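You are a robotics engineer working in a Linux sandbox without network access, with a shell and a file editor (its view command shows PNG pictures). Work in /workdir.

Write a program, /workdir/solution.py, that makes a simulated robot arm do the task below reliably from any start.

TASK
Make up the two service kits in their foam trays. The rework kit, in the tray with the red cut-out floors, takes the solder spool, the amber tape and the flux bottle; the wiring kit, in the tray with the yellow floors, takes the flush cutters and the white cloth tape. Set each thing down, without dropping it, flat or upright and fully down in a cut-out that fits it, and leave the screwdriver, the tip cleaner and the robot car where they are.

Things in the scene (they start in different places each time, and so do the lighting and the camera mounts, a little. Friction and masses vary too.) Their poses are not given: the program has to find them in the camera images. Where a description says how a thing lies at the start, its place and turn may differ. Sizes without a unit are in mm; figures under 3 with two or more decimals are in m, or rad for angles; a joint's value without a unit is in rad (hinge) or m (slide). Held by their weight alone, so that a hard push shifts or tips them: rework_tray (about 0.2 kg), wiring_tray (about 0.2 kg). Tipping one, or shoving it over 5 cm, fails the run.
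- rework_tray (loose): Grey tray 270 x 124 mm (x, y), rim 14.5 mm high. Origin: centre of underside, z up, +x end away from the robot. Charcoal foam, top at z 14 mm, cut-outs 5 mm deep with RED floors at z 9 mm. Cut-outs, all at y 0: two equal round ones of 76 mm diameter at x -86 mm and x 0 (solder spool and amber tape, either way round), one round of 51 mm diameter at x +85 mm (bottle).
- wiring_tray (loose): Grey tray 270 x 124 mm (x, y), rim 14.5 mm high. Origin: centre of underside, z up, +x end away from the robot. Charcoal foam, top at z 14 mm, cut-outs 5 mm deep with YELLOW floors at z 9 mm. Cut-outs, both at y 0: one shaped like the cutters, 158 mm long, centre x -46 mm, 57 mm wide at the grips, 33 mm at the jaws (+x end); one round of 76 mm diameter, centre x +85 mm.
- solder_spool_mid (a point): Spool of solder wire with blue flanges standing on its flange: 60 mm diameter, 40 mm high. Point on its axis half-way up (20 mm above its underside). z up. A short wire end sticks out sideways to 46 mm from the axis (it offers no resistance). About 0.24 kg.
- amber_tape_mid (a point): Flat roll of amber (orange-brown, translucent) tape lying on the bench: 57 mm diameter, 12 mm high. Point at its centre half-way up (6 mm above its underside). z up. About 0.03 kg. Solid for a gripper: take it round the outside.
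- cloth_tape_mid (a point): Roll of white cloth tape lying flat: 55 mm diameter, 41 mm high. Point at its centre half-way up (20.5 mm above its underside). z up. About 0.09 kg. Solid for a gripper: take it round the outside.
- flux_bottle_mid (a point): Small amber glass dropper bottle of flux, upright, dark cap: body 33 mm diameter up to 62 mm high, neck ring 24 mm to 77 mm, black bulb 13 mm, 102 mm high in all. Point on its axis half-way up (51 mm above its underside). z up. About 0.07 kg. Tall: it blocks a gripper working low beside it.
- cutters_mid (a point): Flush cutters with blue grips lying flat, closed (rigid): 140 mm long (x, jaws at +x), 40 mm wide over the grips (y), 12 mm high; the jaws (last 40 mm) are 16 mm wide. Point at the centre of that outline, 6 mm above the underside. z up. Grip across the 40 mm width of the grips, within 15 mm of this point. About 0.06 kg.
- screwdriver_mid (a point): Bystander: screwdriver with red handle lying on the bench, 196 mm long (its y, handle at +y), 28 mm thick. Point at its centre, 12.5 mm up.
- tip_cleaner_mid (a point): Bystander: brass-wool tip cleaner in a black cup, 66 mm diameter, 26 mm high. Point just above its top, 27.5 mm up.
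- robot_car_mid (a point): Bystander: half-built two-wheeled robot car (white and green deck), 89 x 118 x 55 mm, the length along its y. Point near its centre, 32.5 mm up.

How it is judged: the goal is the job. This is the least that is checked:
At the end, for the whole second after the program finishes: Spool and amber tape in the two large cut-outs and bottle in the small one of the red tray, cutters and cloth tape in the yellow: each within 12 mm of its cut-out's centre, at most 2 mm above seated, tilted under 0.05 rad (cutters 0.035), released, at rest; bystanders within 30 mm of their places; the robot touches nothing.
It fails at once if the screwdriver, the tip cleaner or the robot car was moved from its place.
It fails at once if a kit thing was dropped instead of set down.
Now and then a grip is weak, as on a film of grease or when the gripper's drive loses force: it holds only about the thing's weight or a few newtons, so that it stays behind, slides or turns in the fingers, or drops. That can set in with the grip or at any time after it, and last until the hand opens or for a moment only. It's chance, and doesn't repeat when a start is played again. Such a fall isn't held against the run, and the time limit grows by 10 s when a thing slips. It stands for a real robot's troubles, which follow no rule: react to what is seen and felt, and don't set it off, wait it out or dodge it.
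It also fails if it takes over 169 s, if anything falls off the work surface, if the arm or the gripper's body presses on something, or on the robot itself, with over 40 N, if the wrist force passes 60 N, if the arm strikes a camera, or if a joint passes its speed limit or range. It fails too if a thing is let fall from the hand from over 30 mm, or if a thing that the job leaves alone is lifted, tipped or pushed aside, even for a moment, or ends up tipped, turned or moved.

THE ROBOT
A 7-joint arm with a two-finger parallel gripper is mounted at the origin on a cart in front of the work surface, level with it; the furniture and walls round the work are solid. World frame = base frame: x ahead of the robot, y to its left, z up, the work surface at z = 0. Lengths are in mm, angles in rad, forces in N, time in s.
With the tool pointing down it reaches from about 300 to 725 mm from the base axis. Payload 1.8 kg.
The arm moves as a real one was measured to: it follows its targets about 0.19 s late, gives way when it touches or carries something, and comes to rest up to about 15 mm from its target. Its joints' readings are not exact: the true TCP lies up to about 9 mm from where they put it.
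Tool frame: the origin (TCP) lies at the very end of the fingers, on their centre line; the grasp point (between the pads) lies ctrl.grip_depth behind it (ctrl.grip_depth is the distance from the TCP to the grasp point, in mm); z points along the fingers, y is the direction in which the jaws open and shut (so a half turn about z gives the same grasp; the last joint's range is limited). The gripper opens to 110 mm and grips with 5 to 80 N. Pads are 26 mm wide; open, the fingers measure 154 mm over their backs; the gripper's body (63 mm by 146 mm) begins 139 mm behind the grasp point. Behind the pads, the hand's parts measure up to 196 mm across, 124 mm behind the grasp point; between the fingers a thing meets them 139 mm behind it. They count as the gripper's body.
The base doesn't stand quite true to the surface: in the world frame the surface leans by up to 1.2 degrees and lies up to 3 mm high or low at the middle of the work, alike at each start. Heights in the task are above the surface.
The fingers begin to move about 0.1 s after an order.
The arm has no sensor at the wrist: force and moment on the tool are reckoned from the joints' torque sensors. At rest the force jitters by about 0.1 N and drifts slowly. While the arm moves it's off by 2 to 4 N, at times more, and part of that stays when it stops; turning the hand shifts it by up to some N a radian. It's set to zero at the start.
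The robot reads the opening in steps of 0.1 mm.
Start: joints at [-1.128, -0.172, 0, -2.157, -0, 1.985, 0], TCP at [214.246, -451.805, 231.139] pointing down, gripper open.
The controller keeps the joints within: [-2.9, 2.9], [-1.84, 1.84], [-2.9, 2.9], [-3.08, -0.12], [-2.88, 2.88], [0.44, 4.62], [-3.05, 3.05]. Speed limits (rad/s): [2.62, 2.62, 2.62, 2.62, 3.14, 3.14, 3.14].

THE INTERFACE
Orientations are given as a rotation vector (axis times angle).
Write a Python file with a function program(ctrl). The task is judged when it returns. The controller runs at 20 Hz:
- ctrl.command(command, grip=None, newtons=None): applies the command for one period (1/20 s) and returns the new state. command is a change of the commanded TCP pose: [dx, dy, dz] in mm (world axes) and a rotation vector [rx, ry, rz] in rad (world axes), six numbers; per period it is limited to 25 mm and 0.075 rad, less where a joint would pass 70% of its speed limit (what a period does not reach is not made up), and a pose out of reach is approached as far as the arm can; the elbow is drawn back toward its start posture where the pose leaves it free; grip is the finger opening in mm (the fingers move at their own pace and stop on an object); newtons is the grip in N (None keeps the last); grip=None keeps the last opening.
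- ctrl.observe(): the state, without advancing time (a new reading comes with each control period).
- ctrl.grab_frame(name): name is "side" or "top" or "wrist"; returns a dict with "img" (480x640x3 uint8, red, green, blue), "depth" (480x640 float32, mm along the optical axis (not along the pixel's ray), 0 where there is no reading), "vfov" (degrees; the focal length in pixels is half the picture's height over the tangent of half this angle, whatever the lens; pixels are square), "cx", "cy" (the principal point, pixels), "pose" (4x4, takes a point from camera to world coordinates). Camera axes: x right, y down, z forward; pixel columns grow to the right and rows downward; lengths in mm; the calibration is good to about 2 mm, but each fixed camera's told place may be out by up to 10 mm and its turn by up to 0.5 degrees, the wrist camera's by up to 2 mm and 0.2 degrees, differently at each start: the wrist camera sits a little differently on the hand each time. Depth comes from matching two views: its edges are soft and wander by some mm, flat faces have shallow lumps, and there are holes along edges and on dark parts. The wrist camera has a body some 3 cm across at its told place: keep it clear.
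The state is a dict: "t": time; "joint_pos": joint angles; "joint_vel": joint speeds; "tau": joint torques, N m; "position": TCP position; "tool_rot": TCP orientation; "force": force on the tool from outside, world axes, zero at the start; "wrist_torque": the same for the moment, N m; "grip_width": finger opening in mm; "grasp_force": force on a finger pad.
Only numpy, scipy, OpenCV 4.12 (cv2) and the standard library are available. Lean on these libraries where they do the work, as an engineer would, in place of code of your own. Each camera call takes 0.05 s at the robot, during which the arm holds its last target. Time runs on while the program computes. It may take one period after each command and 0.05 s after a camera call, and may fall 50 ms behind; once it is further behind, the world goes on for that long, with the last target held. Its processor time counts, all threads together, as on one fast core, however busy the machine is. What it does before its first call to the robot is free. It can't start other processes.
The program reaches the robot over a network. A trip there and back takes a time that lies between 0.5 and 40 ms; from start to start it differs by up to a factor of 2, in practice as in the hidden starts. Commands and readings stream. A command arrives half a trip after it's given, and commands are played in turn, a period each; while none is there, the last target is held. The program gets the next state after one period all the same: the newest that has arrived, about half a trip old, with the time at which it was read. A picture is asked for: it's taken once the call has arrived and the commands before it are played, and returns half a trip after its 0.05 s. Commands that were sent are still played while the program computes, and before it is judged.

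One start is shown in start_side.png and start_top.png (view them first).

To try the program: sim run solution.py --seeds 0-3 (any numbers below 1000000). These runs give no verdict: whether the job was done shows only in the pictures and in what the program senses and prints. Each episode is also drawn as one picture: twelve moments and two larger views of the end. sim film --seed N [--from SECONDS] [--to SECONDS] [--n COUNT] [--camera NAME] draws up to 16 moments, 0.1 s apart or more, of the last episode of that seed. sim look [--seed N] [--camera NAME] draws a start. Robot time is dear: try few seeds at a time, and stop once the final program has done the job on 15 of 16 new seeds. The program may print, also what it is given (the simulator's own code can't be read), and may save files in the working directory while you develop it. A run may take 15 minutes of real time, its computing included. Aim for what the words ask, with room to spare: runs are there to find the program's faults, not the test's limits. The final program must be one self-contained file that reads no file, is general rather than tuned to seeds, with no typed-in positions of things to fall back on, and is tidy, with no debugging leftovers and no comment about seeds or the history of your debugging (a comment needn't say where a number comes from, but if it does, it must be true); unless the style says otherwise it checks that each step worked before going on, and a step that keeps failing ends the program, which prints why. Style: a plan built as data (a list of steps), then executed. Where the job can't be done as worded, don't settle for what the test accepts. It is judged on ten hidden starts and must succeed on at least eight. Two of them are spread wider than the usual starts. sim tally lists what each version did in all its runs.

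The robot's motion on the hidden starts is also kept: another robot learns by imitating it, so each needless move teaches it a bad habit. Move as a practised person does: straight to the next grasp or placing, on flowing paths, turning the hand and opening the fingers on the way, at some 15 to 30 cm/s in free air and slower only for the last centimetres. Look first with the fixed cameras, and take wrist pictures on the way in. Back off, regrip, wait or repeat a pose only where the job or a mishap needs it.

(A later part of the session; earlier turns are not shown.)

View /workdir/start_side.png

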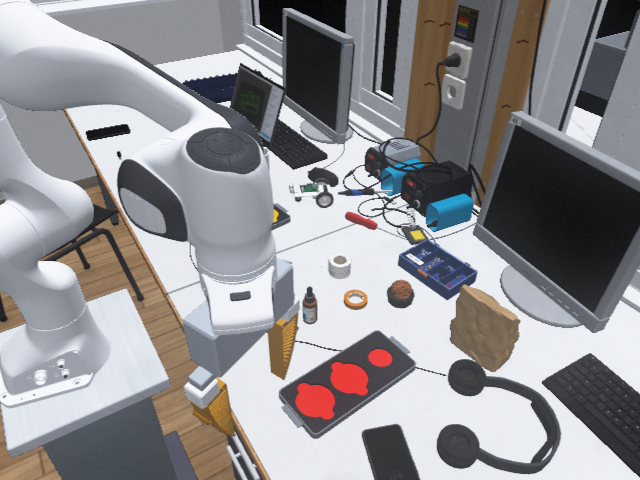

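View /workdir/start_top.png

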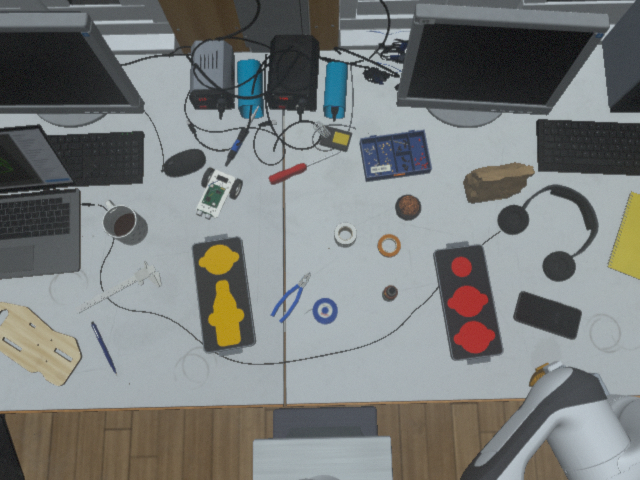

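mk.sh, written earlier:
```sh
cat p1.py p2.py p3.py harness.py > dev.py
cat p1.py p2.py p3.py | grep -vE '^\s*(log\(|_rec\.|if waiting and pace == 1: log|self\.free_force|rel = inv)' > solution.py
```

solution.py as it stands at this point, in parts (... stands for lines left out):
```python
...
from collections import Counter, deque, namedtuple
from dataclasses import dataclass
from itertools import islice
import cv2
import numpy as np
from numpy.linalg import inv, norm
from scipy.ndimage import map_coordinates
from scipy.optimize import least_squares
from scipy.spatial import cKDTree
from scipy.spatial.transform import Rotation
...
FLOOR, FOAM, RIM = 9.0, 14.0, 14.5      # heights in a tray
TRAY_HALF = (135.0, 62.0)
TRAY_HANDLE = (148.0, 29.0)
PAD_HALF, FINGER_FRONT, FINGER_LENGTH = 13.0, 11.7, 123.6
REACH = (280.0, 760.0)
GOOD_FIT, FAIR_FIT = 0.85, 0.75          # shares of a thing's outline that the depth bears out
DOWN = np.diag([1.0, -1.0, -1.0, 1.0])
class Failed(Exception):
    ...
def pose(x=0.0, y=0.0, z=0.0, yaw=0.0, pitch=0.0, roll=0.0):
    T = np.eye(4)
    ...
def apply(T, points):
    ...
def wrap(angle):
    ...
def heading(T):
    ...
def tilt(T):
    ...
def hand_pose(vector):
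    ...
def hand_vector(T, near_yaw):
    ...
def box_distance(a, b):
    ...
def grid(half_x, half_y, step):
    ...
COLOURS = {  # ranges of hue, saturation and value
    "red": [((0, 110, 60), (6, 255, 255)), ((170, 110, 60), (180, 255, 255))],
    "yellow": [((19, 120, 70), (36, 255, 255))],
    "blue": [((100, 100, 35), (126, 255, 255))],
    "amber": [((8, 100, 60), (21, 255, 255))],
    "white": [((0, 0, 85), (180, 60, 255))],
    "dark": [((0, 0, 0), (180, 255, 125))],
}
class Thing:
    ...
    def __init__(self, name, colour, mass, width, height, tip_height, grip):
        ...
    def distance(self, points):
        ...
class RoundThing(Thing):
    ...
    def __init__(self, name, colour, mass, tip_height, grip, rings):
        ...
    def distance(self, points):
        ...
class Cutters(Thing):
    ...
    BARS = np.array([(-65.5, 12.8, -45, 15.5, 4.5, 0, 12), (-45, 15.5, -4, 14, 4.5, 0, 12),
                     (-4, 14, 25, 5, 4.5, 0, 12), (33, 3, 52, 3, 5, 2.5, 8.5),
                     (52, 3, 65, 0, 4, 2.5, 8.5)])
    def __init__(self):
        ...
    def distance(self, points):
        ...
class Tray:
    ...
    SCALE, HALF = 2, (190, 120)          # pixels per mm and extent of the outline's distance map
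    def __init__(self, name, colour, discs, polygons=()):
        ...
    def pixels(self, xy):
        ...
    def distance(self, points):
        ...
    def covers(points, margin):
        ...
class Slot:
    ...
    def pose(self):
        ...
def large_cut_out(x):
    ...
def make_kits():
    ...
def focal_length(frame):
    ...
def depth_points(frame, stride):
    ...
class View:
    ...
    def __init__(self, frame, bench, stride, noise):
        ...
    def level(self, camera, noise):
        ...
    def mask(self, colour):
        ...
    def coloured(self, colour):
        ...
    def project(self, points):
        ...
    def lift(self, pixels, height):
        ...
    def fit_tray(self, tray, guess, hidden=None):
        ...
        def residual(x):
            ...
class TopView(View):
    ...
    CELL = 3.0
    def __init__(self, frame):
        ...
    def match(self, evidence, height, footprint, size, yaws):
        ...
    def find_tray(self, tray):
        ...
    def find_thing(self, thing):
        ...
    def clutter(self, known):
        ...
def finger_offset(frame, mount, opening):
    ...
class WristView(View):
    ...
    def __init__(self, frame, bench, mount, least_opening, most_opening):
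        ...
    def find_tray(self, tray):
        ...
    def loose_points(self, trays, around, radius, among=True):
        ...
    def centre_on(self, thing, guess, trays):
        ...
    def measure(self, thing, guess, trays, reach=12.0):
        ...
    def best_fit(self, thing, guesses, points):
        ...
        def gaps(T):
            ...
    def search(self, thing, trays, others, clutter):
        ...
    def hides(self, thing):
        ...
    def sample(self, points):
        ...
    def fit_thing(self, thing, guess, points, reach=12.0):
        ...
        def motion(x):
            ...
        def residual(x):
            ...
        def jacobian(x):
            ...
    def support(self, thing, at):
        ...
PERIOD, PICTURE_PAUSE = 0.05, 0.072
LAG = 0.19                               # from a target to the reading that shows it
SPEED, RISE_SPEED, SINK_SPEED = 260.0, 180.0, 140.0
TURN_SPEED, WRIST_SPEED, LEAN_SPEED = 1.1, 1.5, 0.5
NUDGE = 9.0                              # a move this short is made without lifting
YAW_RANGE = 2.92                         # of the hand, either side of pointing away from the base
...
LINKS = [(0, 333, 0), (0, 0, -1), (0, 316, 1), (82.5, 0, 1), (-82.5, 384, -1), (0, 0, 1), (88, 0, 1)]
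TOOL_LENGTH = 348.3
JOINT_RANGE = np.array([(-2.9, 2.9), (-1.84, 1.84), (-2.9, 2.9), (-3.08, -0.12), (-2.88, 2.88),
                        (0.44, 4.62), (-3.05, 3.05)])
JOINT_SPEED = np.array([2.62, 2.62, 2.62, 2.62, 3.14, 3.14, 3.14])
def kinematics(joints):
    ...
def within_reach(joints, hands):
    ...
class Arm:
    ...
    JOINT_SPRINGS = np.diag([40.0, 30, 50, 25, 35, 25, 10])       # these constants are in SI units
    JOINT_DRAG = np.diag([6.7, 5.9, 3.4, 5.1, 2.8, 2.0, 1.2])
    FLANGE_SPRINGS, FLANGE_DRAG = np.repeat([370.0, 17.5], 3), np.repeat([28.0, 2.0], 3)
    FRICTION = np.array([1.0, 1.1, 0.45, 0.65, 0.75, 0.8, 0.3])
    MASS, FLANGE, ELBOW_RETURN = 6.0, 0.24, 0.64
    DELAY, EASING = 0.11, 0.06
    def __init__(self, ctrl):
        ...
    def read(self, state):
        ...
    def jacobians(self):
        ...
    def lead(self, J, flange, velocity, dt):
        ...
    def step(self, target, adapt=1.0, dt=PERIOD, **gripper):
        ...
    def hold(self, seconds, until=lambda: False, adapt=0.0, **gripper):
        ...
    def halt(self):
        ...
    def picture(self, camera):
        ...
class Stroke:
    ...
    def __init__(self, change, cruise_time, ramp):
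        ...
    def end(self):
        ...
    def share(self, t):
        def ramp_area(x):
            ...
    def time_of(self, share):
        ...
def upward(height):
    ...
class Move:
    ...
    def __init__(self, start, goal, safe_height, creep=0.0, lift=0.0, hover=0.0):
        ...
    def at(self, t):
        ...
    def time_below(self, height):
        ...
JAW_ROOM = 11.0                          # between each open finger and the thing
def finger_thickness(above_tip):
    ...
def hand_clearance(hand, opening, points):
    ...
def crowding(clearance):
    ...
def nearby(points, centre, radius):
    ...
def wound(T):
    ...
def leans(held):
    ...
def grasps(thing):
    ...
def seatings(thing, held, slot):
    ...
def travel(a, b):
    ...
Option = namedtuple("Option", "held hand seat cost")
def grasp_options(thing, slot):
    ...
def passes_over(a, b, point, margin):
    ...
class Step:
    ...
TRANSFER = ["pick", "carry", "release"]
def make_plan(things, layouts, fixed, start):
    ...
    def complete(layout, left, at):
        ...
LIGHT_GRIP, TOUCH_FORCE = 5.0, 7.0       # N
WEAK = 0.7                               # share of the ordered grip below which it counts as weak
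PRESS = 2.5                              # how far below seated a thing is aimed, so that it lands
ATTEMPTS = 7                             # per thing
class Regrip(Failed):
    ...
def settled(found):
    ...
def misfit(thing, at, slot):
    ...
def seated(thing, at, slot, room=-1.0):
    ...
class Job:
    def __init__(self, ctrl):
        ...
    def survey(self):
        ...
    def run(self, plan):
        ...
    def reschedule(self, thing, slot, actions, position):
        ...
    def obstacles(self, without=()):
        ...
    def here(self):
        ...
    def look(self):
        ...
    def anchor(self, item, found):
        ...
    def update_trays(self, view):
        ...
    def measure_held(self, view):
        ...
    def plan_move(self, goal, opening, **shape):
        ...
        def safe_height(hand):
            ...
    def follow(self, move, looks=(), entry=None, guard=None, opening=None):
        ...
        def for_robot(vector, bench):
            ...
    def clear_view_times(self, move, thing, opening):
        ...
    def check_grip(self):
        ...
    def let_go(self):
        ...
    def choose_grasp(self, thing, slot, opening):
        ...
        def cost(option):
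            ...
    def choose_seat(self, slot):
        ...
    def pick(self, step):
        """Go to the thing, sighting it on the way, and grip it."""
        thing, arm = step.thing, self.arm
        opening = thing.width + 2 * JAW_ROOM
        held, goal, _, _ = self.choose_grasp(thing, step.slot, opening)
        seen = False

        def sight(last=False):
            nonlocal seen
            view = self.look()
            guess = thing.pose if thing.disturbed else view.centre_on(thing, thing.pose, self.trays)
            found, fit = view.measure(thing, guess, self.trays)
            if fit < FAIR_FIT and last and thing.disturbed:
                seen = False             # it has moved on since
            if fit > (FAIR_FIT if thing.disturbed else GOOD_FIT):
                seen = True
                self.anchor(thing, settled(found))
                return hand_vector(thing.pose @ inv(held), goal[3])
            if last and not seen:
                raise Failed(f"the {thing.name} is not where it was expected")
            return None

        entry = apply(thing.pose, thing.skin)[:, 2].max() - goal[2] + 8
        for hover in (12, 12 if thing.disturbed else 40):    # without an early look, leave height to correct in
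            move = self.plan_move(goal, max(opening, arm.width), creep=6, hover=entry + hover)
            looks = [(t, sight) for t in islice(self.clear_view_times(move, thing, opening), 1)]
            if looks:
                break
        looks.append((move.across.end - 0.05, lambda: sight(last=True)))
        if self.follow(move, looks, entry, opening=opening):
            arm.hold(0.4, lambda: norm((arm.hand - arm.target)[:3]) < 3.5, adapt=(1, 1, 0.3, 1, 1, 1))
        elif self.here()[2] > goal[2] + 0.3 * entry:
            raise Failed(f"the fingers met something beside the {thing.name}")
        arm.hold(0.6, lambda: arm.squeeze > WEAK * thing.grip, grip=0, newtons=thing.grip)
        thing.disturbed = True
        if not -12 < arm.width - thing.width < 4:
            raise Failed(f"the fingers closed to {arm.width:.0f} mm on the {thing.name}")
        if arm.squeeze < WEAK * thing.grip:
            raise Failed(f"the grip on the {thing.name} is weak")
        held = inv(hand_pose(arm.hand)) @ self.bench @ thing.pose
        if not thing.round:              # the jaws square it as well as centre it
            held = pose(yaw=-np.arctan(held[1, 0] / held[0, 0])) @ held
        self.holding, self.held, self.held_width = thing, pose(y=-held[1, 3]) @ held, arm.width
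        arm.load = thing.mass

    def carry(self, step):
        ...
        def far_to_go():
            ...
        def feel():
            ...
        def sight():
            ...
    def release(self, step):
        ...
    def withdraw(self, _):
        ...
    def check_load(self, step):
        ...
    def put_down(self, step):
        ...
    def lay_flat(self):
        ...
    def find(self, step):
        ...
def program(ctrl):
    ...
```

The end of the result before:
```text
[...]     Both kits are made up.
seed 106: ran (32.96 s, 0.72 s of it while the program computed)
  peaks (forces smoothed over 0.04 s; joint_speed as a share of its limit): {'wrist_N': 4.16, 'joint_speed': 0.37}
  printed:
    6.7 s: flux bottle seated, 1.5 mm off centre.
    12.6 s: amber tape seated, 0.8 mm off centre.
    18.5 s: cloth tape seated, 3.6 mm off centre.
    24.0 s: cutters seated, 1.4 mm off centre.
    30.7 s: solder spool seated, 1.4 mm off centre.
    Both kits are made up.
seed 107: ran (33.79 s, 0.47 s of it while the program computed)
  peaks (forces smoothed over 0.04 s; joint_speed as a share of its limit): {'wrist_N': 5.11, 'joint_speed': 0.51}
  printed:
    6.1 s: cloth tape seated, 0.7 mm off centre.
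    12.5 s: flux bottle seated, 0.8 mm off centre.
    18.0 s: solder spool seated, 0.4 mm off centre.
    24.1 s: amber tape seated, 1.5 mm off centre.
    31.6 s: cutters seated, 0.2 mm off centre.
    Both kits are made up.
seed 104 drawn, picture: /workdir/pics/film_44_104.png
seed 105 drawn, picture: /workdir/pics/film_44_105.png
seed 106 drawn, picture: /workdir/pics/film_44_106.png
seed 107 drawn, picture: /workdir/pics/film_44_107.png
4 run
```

```bash
cd /workdir && md5sum solution.py && python3 -c "
import cv2,numpy as np
ims=[cv2.imread(f'pics/film_44_{s}.png')[675:] for s in range(104,108)]
cv2.imwrite('v.png',np.vstack(ims))"; sim tally | tail -8
```

View /workdir/v.png

```text
fd39ffc6acb88df5860284ef9a75737b  solution.py
version 4, dev.py: 1 runs, on seeds 0; peak wrist force 27 N, highest fall 15 mm, largest shift of a thing to be left alone 0 mm
version 5, dev.py: 2 runs, on seeds 0-1; peak wrist force 10 N, highest fall 0 mm, largest shift of a thing to be left alone 0 mm
version 6, dev.py: 4 runs, on seeds 2-5; peak wrist force 13 N, highest fall 0 mm, largest shift of a thing to be left alone 0 mm
version 7, dev.py: 6 runs, on seeds 6-11; peak wrist force 5 N, highest fall 0 mm, largest shift of a thing to be left alone 0 mm
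version 8, devdrop.py: 3 runs, on seeds 12-14; peak wrist force 10 N, highest fall 102 mm, largest shift of a thing to be left alone 0 mm
version 9, devdrop.py: 3 runs, on seeds 15-17; peak wrist force 16 N, highest fall 49 mm, largest shift of a thing to be left alone 0 mm
version 10, devturn.py: 3 runs, on seeds 18-20; peak wrist force 6 N, highest fall 0 mm, largest shift of a thing to be left alone 0 mm
version 11, solution.py as it stands: 8 runs, on seeds 100-107; peak wrist force 10 N, highest fall 0 mm, largest shift of a thing to be left alone 0 mm
```

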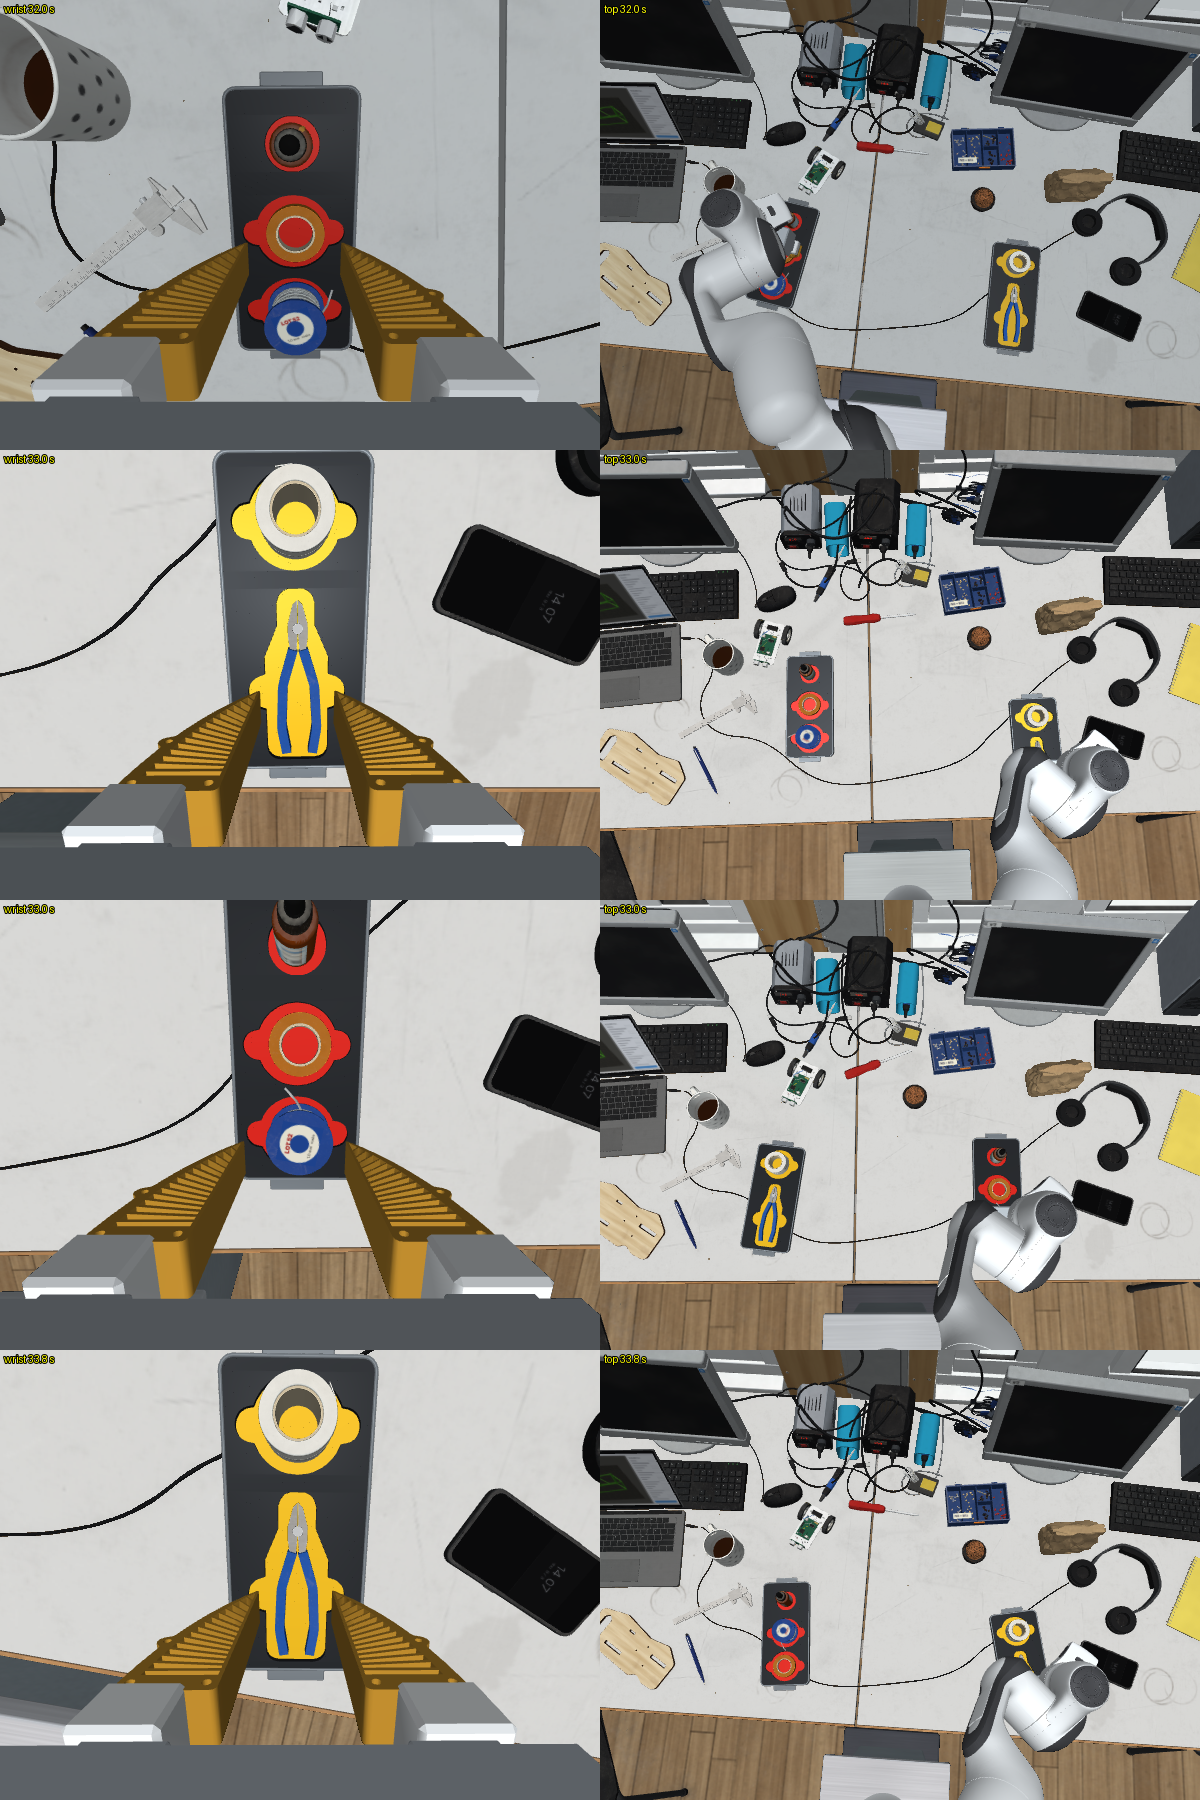

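```bash
cd /workdir && sim run solution.py --seeds 108-111 | tee o.txt; python3 -c "
import cv2,numpy as np,re
ims=[cv2.imread(p)[675:] for p in re.findall(r'picture: (\S+)',open('o.txt').read())]
cv2.imwrite('v.png',np.vstack(ims))"
```

```text
seed 108: ran (34.63 s, 0.81 s of it while the program computed)
  peaks (forces smoothed over 0.04 s; joint_speed as a share of its limit): {'wrist_N': 4.33, 'joint_speed': 0.32}
  printed:
    7.1 s: solder spool seated, 0.3 mm off centre.
    13.2 s: cloth tape seated, 0.5 mm off centre.
    19.4 s: flux bottle seated, 2.0 mm off centre.
    22.3 s: the grip on the amber tape is weak; trying again.
    26.3 s: amber tape seated, 0.6 mm off centre.
    32.4 s: cutters seated, 0.9 mm off centre.
    Both kits are made up.
seed 109: ran (31.75 s, 0.43 s of it while the program computed)
  peaks (forces smoothed over 0.04 s; joint_speed as a share of its limit): {'wrist_N': 5.33, 'joint_speed': 0.42}
  printed:
    7.5 s: flux bottle seated, 3.8 mm off centre.
    12.8 s: solder spool seated, 0.5 mm off centre.
    18.8 s: cutters seated, 1.6 mm off centre.
    24.1 s: cloth tape seated, 1.2 mm off centre.
    29.5 s: amber tape seated, 1.0 mm off centre.
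    Both kits are made up.
seed 110: ran (39.27 s, 0.55 s of it while the program computed)
  peaks (forces smoothed over 0.04 s; joint_speed as a share of its limit): {'wrist_N': 10.97, 'joint_speed': 0.45}
  printed:
    3.1 s: the fingers met something beside the cutters; trying again.
    9.1 s: cutters seated, 2.5 mm off centre.
    14.4 s: cloth tape seated, 1.2 mm off centre.
    20.5 s: solder spool seated, 1.1 mm off centre.
    23.9 s: the grip on the amber tape is weak; trying again.
    25.6 s: the grip on the amber tape is weak; trying again.
    30.4 s: amber tape seated, 0.3 mm off centre.
    36.7 s: flux bottle seated, 0.7 mm off centre.
    Both kits are made up.
seed 111: ran (32.28 s, 0.29 s of it while the program computed)
  peaks (forces smoothed over 0.04 s; joint_speed as a share of its limit): {'wrist_N': 4.57, 'joint_speed': 0.29}
  printed:
    6.4 s: amber tape seated, 1.2 mm off centre.
    11.9 s: solder spool seated, 0.4 mm off centre.
    17.6 s: cloth tape seated, 1.7 mm off centre.
    23.8 s: flux bottle seated, 1.4 mm off centre.
    30.1 s: cutters seated, 1.7 mm off centre.
    Both kits are made up.
seed 108 drawn, picture: /workdir/pics/film_48_108.png
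seed 109 drawn, picture: /workdir/pics/film_48_109.png
seed 110 drawn, picture: /workdir/pics/film_48_110.png
seed 111 drawn, picture: /workdir/pics/film_48_111.png
4 run
```

View /workdir/v.png

```bash
cd /workdir && sim film --seed 110 --from 1.7 --to 4.7 --n 16 --camera wrist
```

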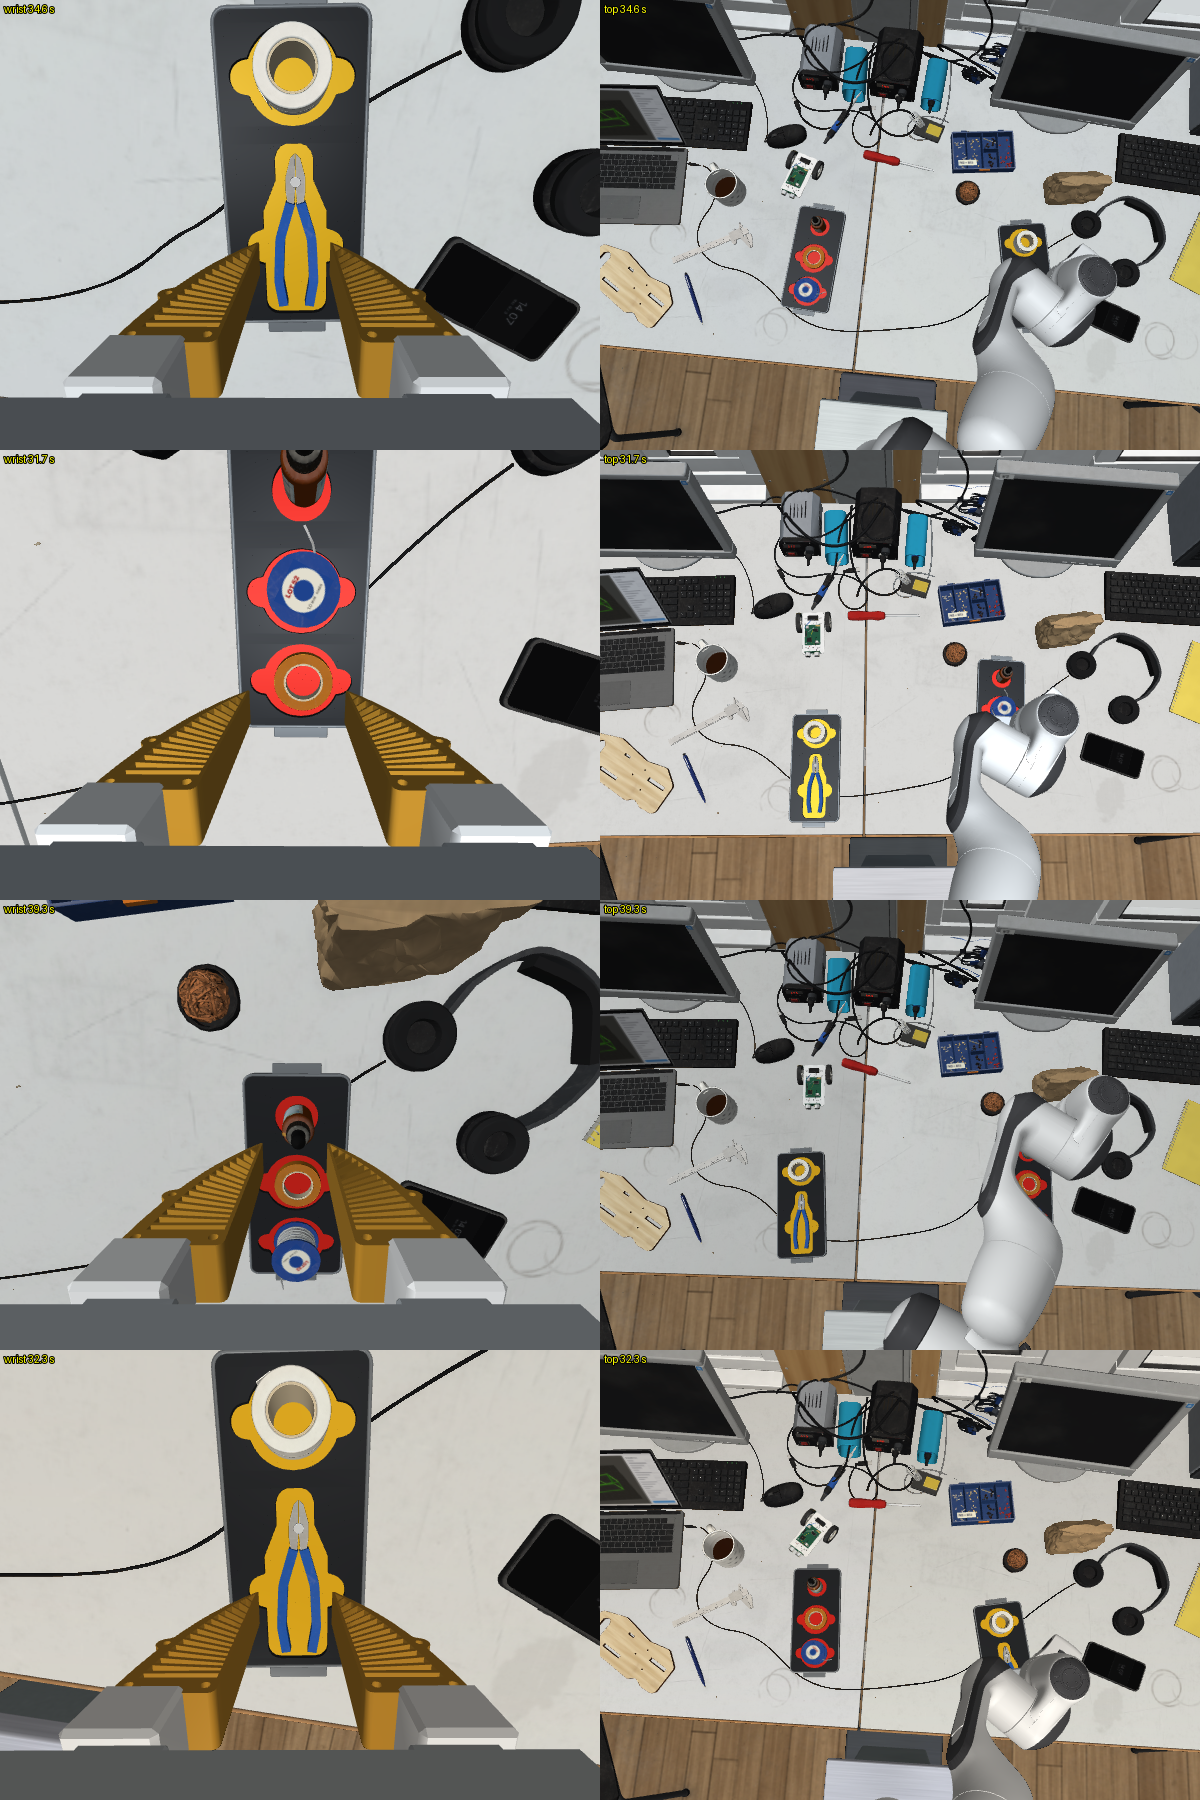

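```text
picture: /workdir/pics/part_1_110.png
```

View /workdir/pics/part_1_110.png

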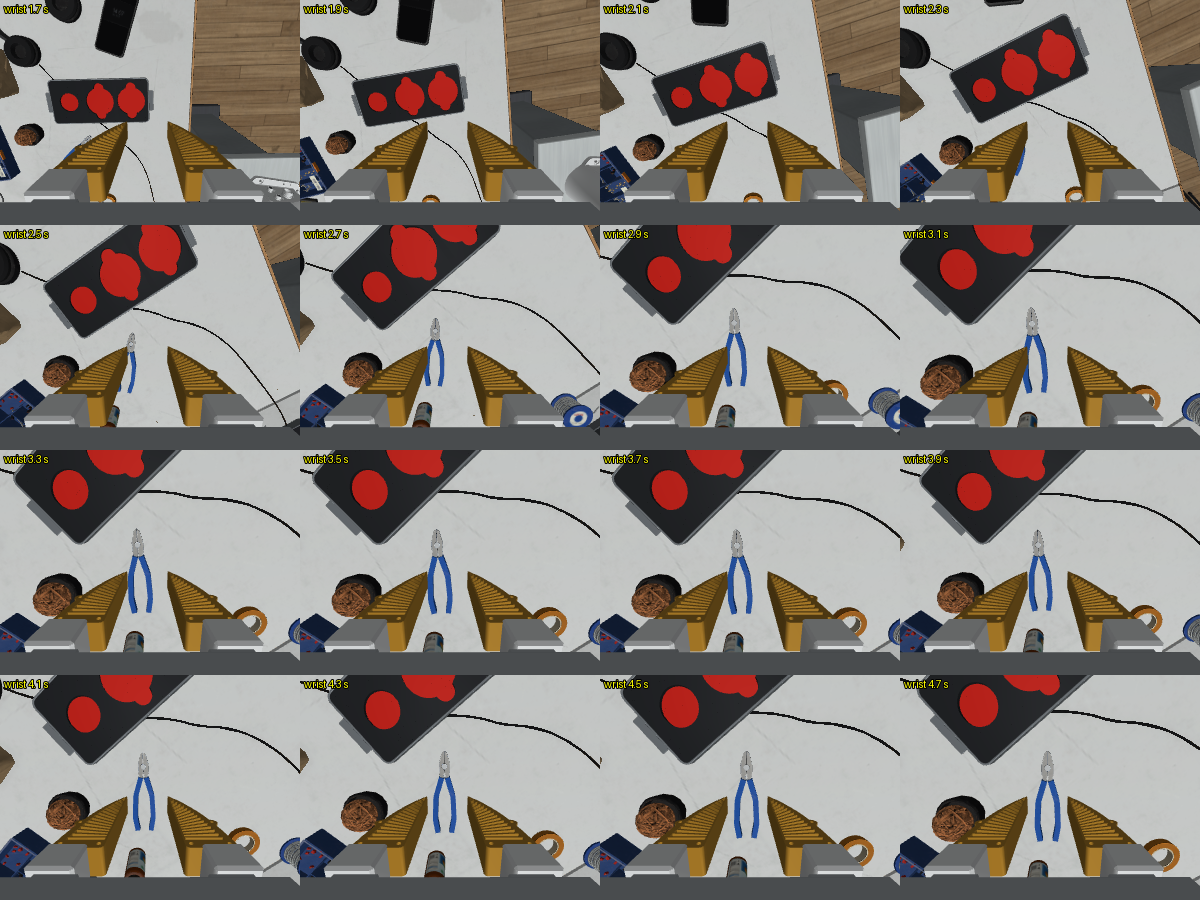

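```bash
cd /workdir && sim run dev.py --seeds 110 > o.txt; head -30 o.txt; tail -4 o.txt; cat er.py; ls -t data | head -2
```

```text
seed 110: ran (35.98 s, 0.57 s of it while the program computed)
  peaks (forces smoothed over 0.04 s; joint_speed as a share of its limit): {'wrist_N': 11.03, 'joint_speed': 0.45}
  printed:
    3.1 s: the fingers met something beside the cutters; trying again.
    9.1 s: cutters seated, 3.1 mm off centre.
    14.4 s: cloth tape seated, 1.8 mm off centre.
    20.7 s: solder spool seated, 0.1 mm off centre.
    27.1 s: amber tape seated, 1.1 mm off centre.
    33.3 s: flux bottle seated, 1.0 mm off centre.
    Both kits are made up.
      0.00 STEP pick cutters
      2.31 sight cutters [10.17  6.52  0.68] 0.513 0.0
      2.84 sight cutters [21.34 -3.82 -0.62] 0.002 1.0
      2.84 wait [25.   -3.29 -0.11 -0.    0.    0.02]
      3.12 STEP find cutters
      3.33 search 1162 732.0 [ 558.95 -202.81   -0.71] 0.017 1.0
      3.33 STEP pick cutters
      3.77 sight cutters [ 0.65  0.84 -0.74] 0.011 1.0
      4.10 sight cutters [-0.02 -0.62 -0.6 ] 0.002 0.991
      4.83 at grasp [-0.67 -0.61 -2.01  0.   -0.   -0.  ]
      5.08 gripped 36.288 19.908 [-0.24  0.87 -2.37 -0.    0.   -0.  ]
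      5.08 STEP carry cutters
      5.67 held [-4.68  0.53  0.48] [-0.   -0.01] 0.962
      5.67 tray None
      7.40 held [ 2.06  1.17 -0.13] [0. 0.] 0.863
      7.40 tray [-2.57  2.43  0.  ]
      7.93 held [-2.62 -1.58 -0.09] [0. 0.] 0.99
      7.93 tray [2.71 3.42 0.  ]
      8.67 STEP release cutters
      8.77 held [ 0.86  0.46 -0.19] [0.01 0.  ] 0.991
     33.25 STEP withdraw None
    data/run_2905.pkl
seed 110 drawn, picture: /workdir/pics/film_49_110.png
1 run
import pickle,sys,numpy as np
np.set_printoptions(precision=1,suppress=True,linewidth=220)
r=pickle.load(open(f'data/run_{sys.argv[1]}.pkl','rb'));a,b=float(sys.argv[2]),float(sys.argv[3]);k=int(sys.argv[4])
for e in np.array(r['err'])[::k]:
    if a<=e[0]<=b:print(round(e[0],2),'tgt',e[1:4],'hand',e[13:16],'err',e[19:22],e[22:25]*1e3,'bias',e[25:28],e[28:31]*1e3)
run_2905.pkl
run_2905.pkl.20
```

```bash
cd /workdir && python3 er.py 2905 1.9 3.3 1; cat harness.py | head -50; cat t3.py | head -40
```

```text
1.91 tgt [ 419.5 -293.2  164. ] hand [ 378.7 -321.7  188.8] err [-2.3  0.6 -1.8] [-5.4 -7.  -2.6] bias [-0.1 -0.  -0.2] [ 0.2 -0.  -0.4]
1.96 tgt [ 429.7 -285.5  156.8] hand [ 389.6 -313.7  181.4] err [-1.7  0.9 -2.2] [-6.4 -4.4 -0.6] bias [-0.1 -0.  -0.2] [ 0.2 -0.  -0.4]
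2.01 tgt [ 440.  -277.7  149.6] hand [ 400.5 -305.3  173.9] err [-1.1  1.5 -2.5] [-7.7 -0.8  1. ] bias [-0.1  0.  -0.2] [ 0.2 -0.  -0.4]
2.06 tgt [ 450.3 -269.9  142.4] hand [ 410.5 -297.1  166.2] err [-1.4  1.8 -3. ] [-8.1  0.6  0.6] bias [-0.1  0.  -0.2] [ 0.1 -0.  -0.4]
2.11 tgt [ 460.6 -262.1  135.3] hand [ 419.2 -289.5  158.4] err [-3.   1.7 -3.7] [-7.8 -1.5 -2.4] bias [-0.1  0.  -0.2] [ 0.1 -0.  -0.4]
2.16 tgt [ 470.9 -254.3  128.1] hand [ 427.8 -282.1  150.9] err [-4.7  1.3 -4.1] [-7.3 -4.5 -5.6] bias [-0.1  0.  -0.2] [ 0.1 -0.1 -0.4]
2.21 tgt [ 481.2 -246.5  120.9] hand [ 437.  -274.7  143.8] err [-5.7  0.9 -4. ] [-6.8 -6.9 -7.8] bias [-0.1  0.  -0.2] [ 0.1 -0.1 -0.5]
2.26 tgt [ 491.4 -238.7  113.7] hand [ 447.  -267.4  137.3] err [-6.   0.4 -3.3] [-6.4 -8.5 -8.4] bias [-0.2  0.  -0.2] [ 0.1 -0.1 -0.5]
2.31 tgt [ 506.9 -227.   102.9] hand [ 457.6 -260.2  131. ] err [-10.9  -4.    1.2] [11.2 -9.2 -8.1] bias [-0.2  0.  -0.2] [ 0.1 -0.1 -0.5]
2.44 tgt [ 521.7 -215.8   92.4] hand [ 487.4 -240.   113.7] err [ 2.7  3.9 -4.8] [-27.2  -9.9  -5. ] bias [-0.2  0.  -0.2] [ 0.  -0.1 -0.5]
2.49 tgt [ 533.1 -207.2   83.5] hand [ 497.5 -231.8  106.8] err [-1.   1.5 -1.9] [-3.9 -7.7 -6.4] bias [-0.2  0.  -0.2] [ 0.  -0.2 -0.5]
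2.54 tgt [ 541.7 -200.7   75.6] hand [ 506.1 -224.6  100.4] err [-4.2 -0.1 -0. ] [10.6 -5.4 -8.4] bias [-0.2  0.  -0.2] [ 0.  -0.2 -0.6]
2.59 tgt [ 548.3 -195.8   68. ] hand [ 514.5 -218.9   94.4] err [-5.7 -1.9  1.2] [ 9.8 -5.8 -8.2] bias [-0.2  0.  -0.2] [ 0.1 -0.2 -0.6]
2.64 tgt [ 552.9 -192.4   60.7] hand [ 523.  -213.3   88.3] err [-5.8 -2.9  2.1] [ 4.9 -6.7 -7.1] bias [-0.3  0.  -0.2] [ 0.1 -0.3 -0.6]
2.69 tgt [ 555.8 -190.3   53.6] hand [ 531.4 -207.5   81.6] err [-5.  -2.8  2.3] [ 0.8 -6.9 -6.3] bias [-0.3 -0.  -0.2] [ 0.1 -0.3 -0.7]
2.74 tgt [ 557.4 -189.2   46.5] hand [ 538.9 -201.7   74.3] err [-4.  -1.8  1.9] [-2.2 -6.5 -6.4] bias [-0.3 -0.  -0.2] [ 0.1 -0.4 -0.7]
2.79 tgt [ 558.  -188.9   39.5] hand [ 545.1 -196.6   66.5] err [-3.  -0.6  1. ] [-4.1 -6.1 -7.2] bias [-0.3 -0.  -0.2] [ 0.1 -0.4 -0.8]
2.84 tgt [ 558.1 -189.    29.6] hand [ 549.7 -192.5   58.2] err [-3.7 -0.4  3.2] [-0.4 -5.7 -8.3] bias [-0.4 -0.  -0.1] [ 0.1 -0.5 -0.9]
2.98 tgt [ 564.1 -190.6   25.1] hand [ 555.4 -187.5   35.4] err [-0.7  2.8 -8.8] [-7.9 -5.6 -9.8] bias [-0.4  0.  -0.2] [-0.1 -0.6 -1. ]
3.02 tgt [ 570.1 -191.5   23.5] hand [ 555.5 -186.8   27. ] err [-2.7  3.  -8.9] [ -6.2  -5.5 -13.2] bias [-0.5  0.1 -0.3] [-0.2 -0.7 -1.4]
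3.08 tgt [ 573.8 -192.1   23.4] hand [ 556.5 -187.    20.7] err [-4.7  3.1 -9.7] [ -5.1  -4.2 -15.2] bias [-0.6  0.2 -0.4] [-0.4 -0.8 -1.9]
3.12 tgt [ 576.1 -192.4   23.7] hand [ 559.9 -188.6   19.5] err [-5.   2.1 -7.7] [ -4.6  -3.7 -13. ] bias [-0.8  0.3 -0.6] [-0.6 -1.  -2.4]
3.18 tgt [ 571.9 -191.8   24.4] hand [ 565.6 -190.6   22.4] err [-2.7  0.6 -3.1] [-3.7 -2.5 -5.8] bias [-0.8  0.3 -0.6] [-0.6 -1.  -2.4]
3.22 tgt [ 571.9 -191.8   24.4] hand [ 571.  -192.    24.8] err [-0.3 -0.3  0.3] [-2.8 -1.1  0.3] bias [-0.8  0.3 -0.6] [-0.6 -1.  -2.4]
3.28 tgt [ 571.9 -191.8   24.4] hand [ 574.  -192.4   26. ] err [ 2.2 -0.6  1.6] [-1.5 -0.7  4.2] bias [-0.8  0.3 -0.6] [-0.6 -1.  -2.4]

import pickle as _pk, os as _os, time as _time
np.set_printoptions(precision=2, suppress=True, linewidth=200)
_rec = dict(states=[], frames=[], logs=[], t=0)
def log(*a):
    _rec['logs'].append((_rec['t'], a))
    if a[0] == 'STEP': _rec['job'] = 0
class _Spy:
    def __init__(s, c): s.c = c; s.grip_depth = c.grip_depth
    def observe(s): return s.c.observe()
    def command(s, cmd, **k):
        st = s.c.command(cmd, **k); _rec['t'] = st['t']; _rec['states'].append((np.array(cmd), k, st)); return st
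    def grab_frame(s, n):
        f = s.c.grab_frame(n); _rec['frames'].append((n, f, s.c.observe())); return f
_program = program
def program(ctrl):
    spy = _Spy(ctrl)
    try:
        _program(spy)
    finally:
        for t, a in _rec['logs']:
            print(f"{t:6.2f}", *[round(float(x), 3) if isinstance(x, (float, np.floating)) else np.array(x) if isinstance(x, tuple) else x for x in a])
        spy.grab_frame('top')
        name = f"data/run_{_os.getpid()}.pkl"; print(name)
        fr = _rec.pop('frames'); _rec['n'] = len(fr)
        for i in range(0, len(fr), 20): _pk.dump(fr[i:i + 20], open(f"{name}.{i}", 'wb'))
        _pk.dump(_rec, open(name, 'wb'))
import pickle,glob,time
_rec={};log=lambda *a:None
exec(open('p1.py').read()+open('p2.py').read()+open('p3.py').read())
np.set_printoptions(precision=2,suppress=True,linewidth=200)
ims=[]
class C:
    def __init__(s,a,b):s.s=a;s.f=b
    def observe(s):return s.s
    def grab_frame(s,n):return s.f[n]
for fn in sorted(glob.glob('data/cap*.pkl')):
    s,fr=pickle.load(open(fn,'rb'));j=Job(C(s,fr));t=time.process_time();plan=j.survey()
    print(round(time.process_time()-t,2),j.mount[:3,3],[(p.thing.name[:5],round(hand_clearance(j.choose_grasp(p.thing,p.slot,p.thing.width+22).hand,p.thing.width+22,j.obstacles([q.thing for q in plan[:i+1]])))) for i,p in enumerate(plan) if p.action=='pick'])
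    v=TopView(fr['top']);im=cv2.resize(fr['top']['img'],None,fx=1.5,fy=1.5)
    for u in v.project(j.clutter): im[int(u[1]*1.5+.75),int(u[0]*1.5+.75)]=(255,0,255)
    ims.append(im[195:630,195:840])
cv2.imwrite('v.png',np.vstack([np.hstack(ims[i:i+3]) for i in range(0,6,3)])[...,::-1])
```

```bash
cd /workdir && python3 - <<'E'
import pickle,glob,os,numpy as np
np.set_printoptions(precision=1,suppress=True,linewidth=200)
first=[];later=[]
for f in sorted(glob.glob('data/run_*.pkl'),key=os.path.getmtime):
    r=pickle.load(open(f,'rb'));picks=[];prev=None;cur=None
    for t,a in r['logs']:
        if a[0]=='STEP':
            cur=None
            if a[1]=='pick' and prev in (None,'release'): cur=[];picks.append(cur)
            prev=a[1]
        elif cur is not None and a[0]=='sight' and len(a)==5: cur.append((a[1][:6],round(float(np.linalg.norm(a[2][:2])),1),round(float(a[4]),2)))
        elif cur is not None and a[0]=='wait': cur.append('W')
    if picks: first.append(picks[0]);later+=picks[1:]
print('first');[print(p) for p in first]
def corr(p):return next((s[1] for s in p if s!='W' and s[2]>.85),np.nan)
c=np.array([corr(p) for p in later]);print(len(c),np.nanpercentile(c,[50,90,99,100]))
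print('later, odd');[print(p) for p in later if p and (len(p)!=2 or p[0][2]<=.85)]
E
```

```text
first
[('amber ', 6.0, 0.98), ('amber ', 1.5, 1.0)]
[('cloth ', 16.9, 0.96), 'W', ('cloth ', 2.4, 1.0)]
[('flux b', 10.6, 1.0), ('flux b', 2.5, 1.0)]
[('flux b', 1.8, 0.98), ('flux b', 3.5, 1.0)]
[('flux b', 6.8, 0.96), ('flux b', 2.9, 0.99), 'W']
[('solder', 15.2, 0.99), ('solder', 5.3, 1.0), 'W']
[('flux b', 6.2, 1.0), ('flux b', 5.3, 0.98), 'W']
[('solder', 2.3, 0.98), ('solder', 2.1, 1.0)]
[('cutter', 10.9, 0.99), 'W']
[('flux b', 16.9, 0.92), 'W', ('flux b', 2.3, 0.99)]
[('cutter', 17.6, 0.99), ('cutter', 2.9, 0.99)]
[('cutter', 8.6, 1.0), ('cutter', 4.9, 0.98), 'W']
[('cloth ', 13.9, 1.0), 'W']
[('cutter', 13.6, 0.98), ('cutter', 4.5, 0.99)]
[('solder', 8.2, 0.98), ('solder', 2.1, 1.0)]
[('cloth ', 12.5, 0.99), ('cloth ', 1.6, 1.0)]
[('cutter', 14.3, 0.98), ('cutter', 1.4, 1.0)]
[('cutter', 16.0, 0.97), 'W']
[('cutter', 14.3, 0.98), ('cutter', 2.8, 1.0)]
[('cutter', 12.1, 0.0), ('cutter', 21.7, 1.0), 'W']
49 [ 6.2 10.9 24.4 27.1]
later, odd
[('amber ', 1.5, 1.0)]
[('cutter', 6.6, 1.0), ('cutter', 5.3, 1.0), 'W']
[('flux b', 3.0, 1.0), ('flux b', 4.7, 1.0), 'W']
[('solder', 4.7, 0.99), 'W', ('solder', 1.6, 0.99)]
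[('cloth ', 10.0, 0.98), 'W', ('cloth ', 2.0, 1.0)]
[('flux b', 4.3, 1.0), ('flux b', 4.3, 1.0), 'W']
[('cloth ', 2.8, 1.0)]
[('amber ', 4.0, 0.98), 'W', ('amber ', 1.8, 1.0)]
[('amber ', 6.7, 1.0), ('amber ', 5.6, 1.0), 'W']
[('flux b', 8.9, 1.0), ('flux b', 3.9, 1.0), 'W']
[('solder', 12.6, 0.98), 'W', ('solder', 1.3, 1.0)]
[('flux b', 1.9, 1.0)]
[('cutter', 6.4, 0.96), ('cutter', 0.9, 1.0), 'W']
[('solder', 8.4, 0.99), 'W', ('solder', 1.6, 1.0)]
[('solder', 7.0, 0.99), ('solder', 3.8, 1.0), 'W']
[('cutter', 1.3, 1.0), ('cutter', 5.0, 1.0), 'W']
[('flux b', 3.2, 1.0)]
[('solder', 6.2, 0.99), 'W', ('solder', 1.3, 1.0)]
```

```bash
cd /workdir && python3 - <<'E'
s=open('p3.py').read()
a='''        for hover in (12, 12 if thing.disturbed else 40):    # without an early look, leave height to correct in
'''
b='''        # Arrive high enough to correct in, unless the map has been set right and an early look is possible.
        for hover in (12,) if thing.disturbed else (12, 40) if self.done else (40,):
'''
assert s.count(a)==1
open('p3.py','w').write(s.replace(a,b))
E
sim film --seed 100 --from 1.8 --to 6.3 --n 16 --camera wrist; sh mk.sh; sim run solution.py --seeds 110
```

```text
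picture: /workdir/pics/part_2_100.png
seed 110: ran (34.62 s, 0.38 s of it while the program computed)
  peaks (forces smoothed over 0.04 s; joint_speed as a share of its limit): {'wrist_N': 3.07, 'joint_speed': 0.45}
  printed:
    8.0 s: cutters seated, 1.8 mm off centre.
    13.3 s: cloth tape seated, 0.6 mm off centre.
    19.4 s: solder spool seated, 1.3 mm off centre.
    25.8 s: amber tape seated, 2.0 mm off centre.
    32.0 s: flux bottle seated, 1.2 mm off centre.
    Both kits are made up.
seed 110 drawn, picture: /workdir/pics/film_50_110.png
1 run
```

View /workdir/pics/part_2_100.png

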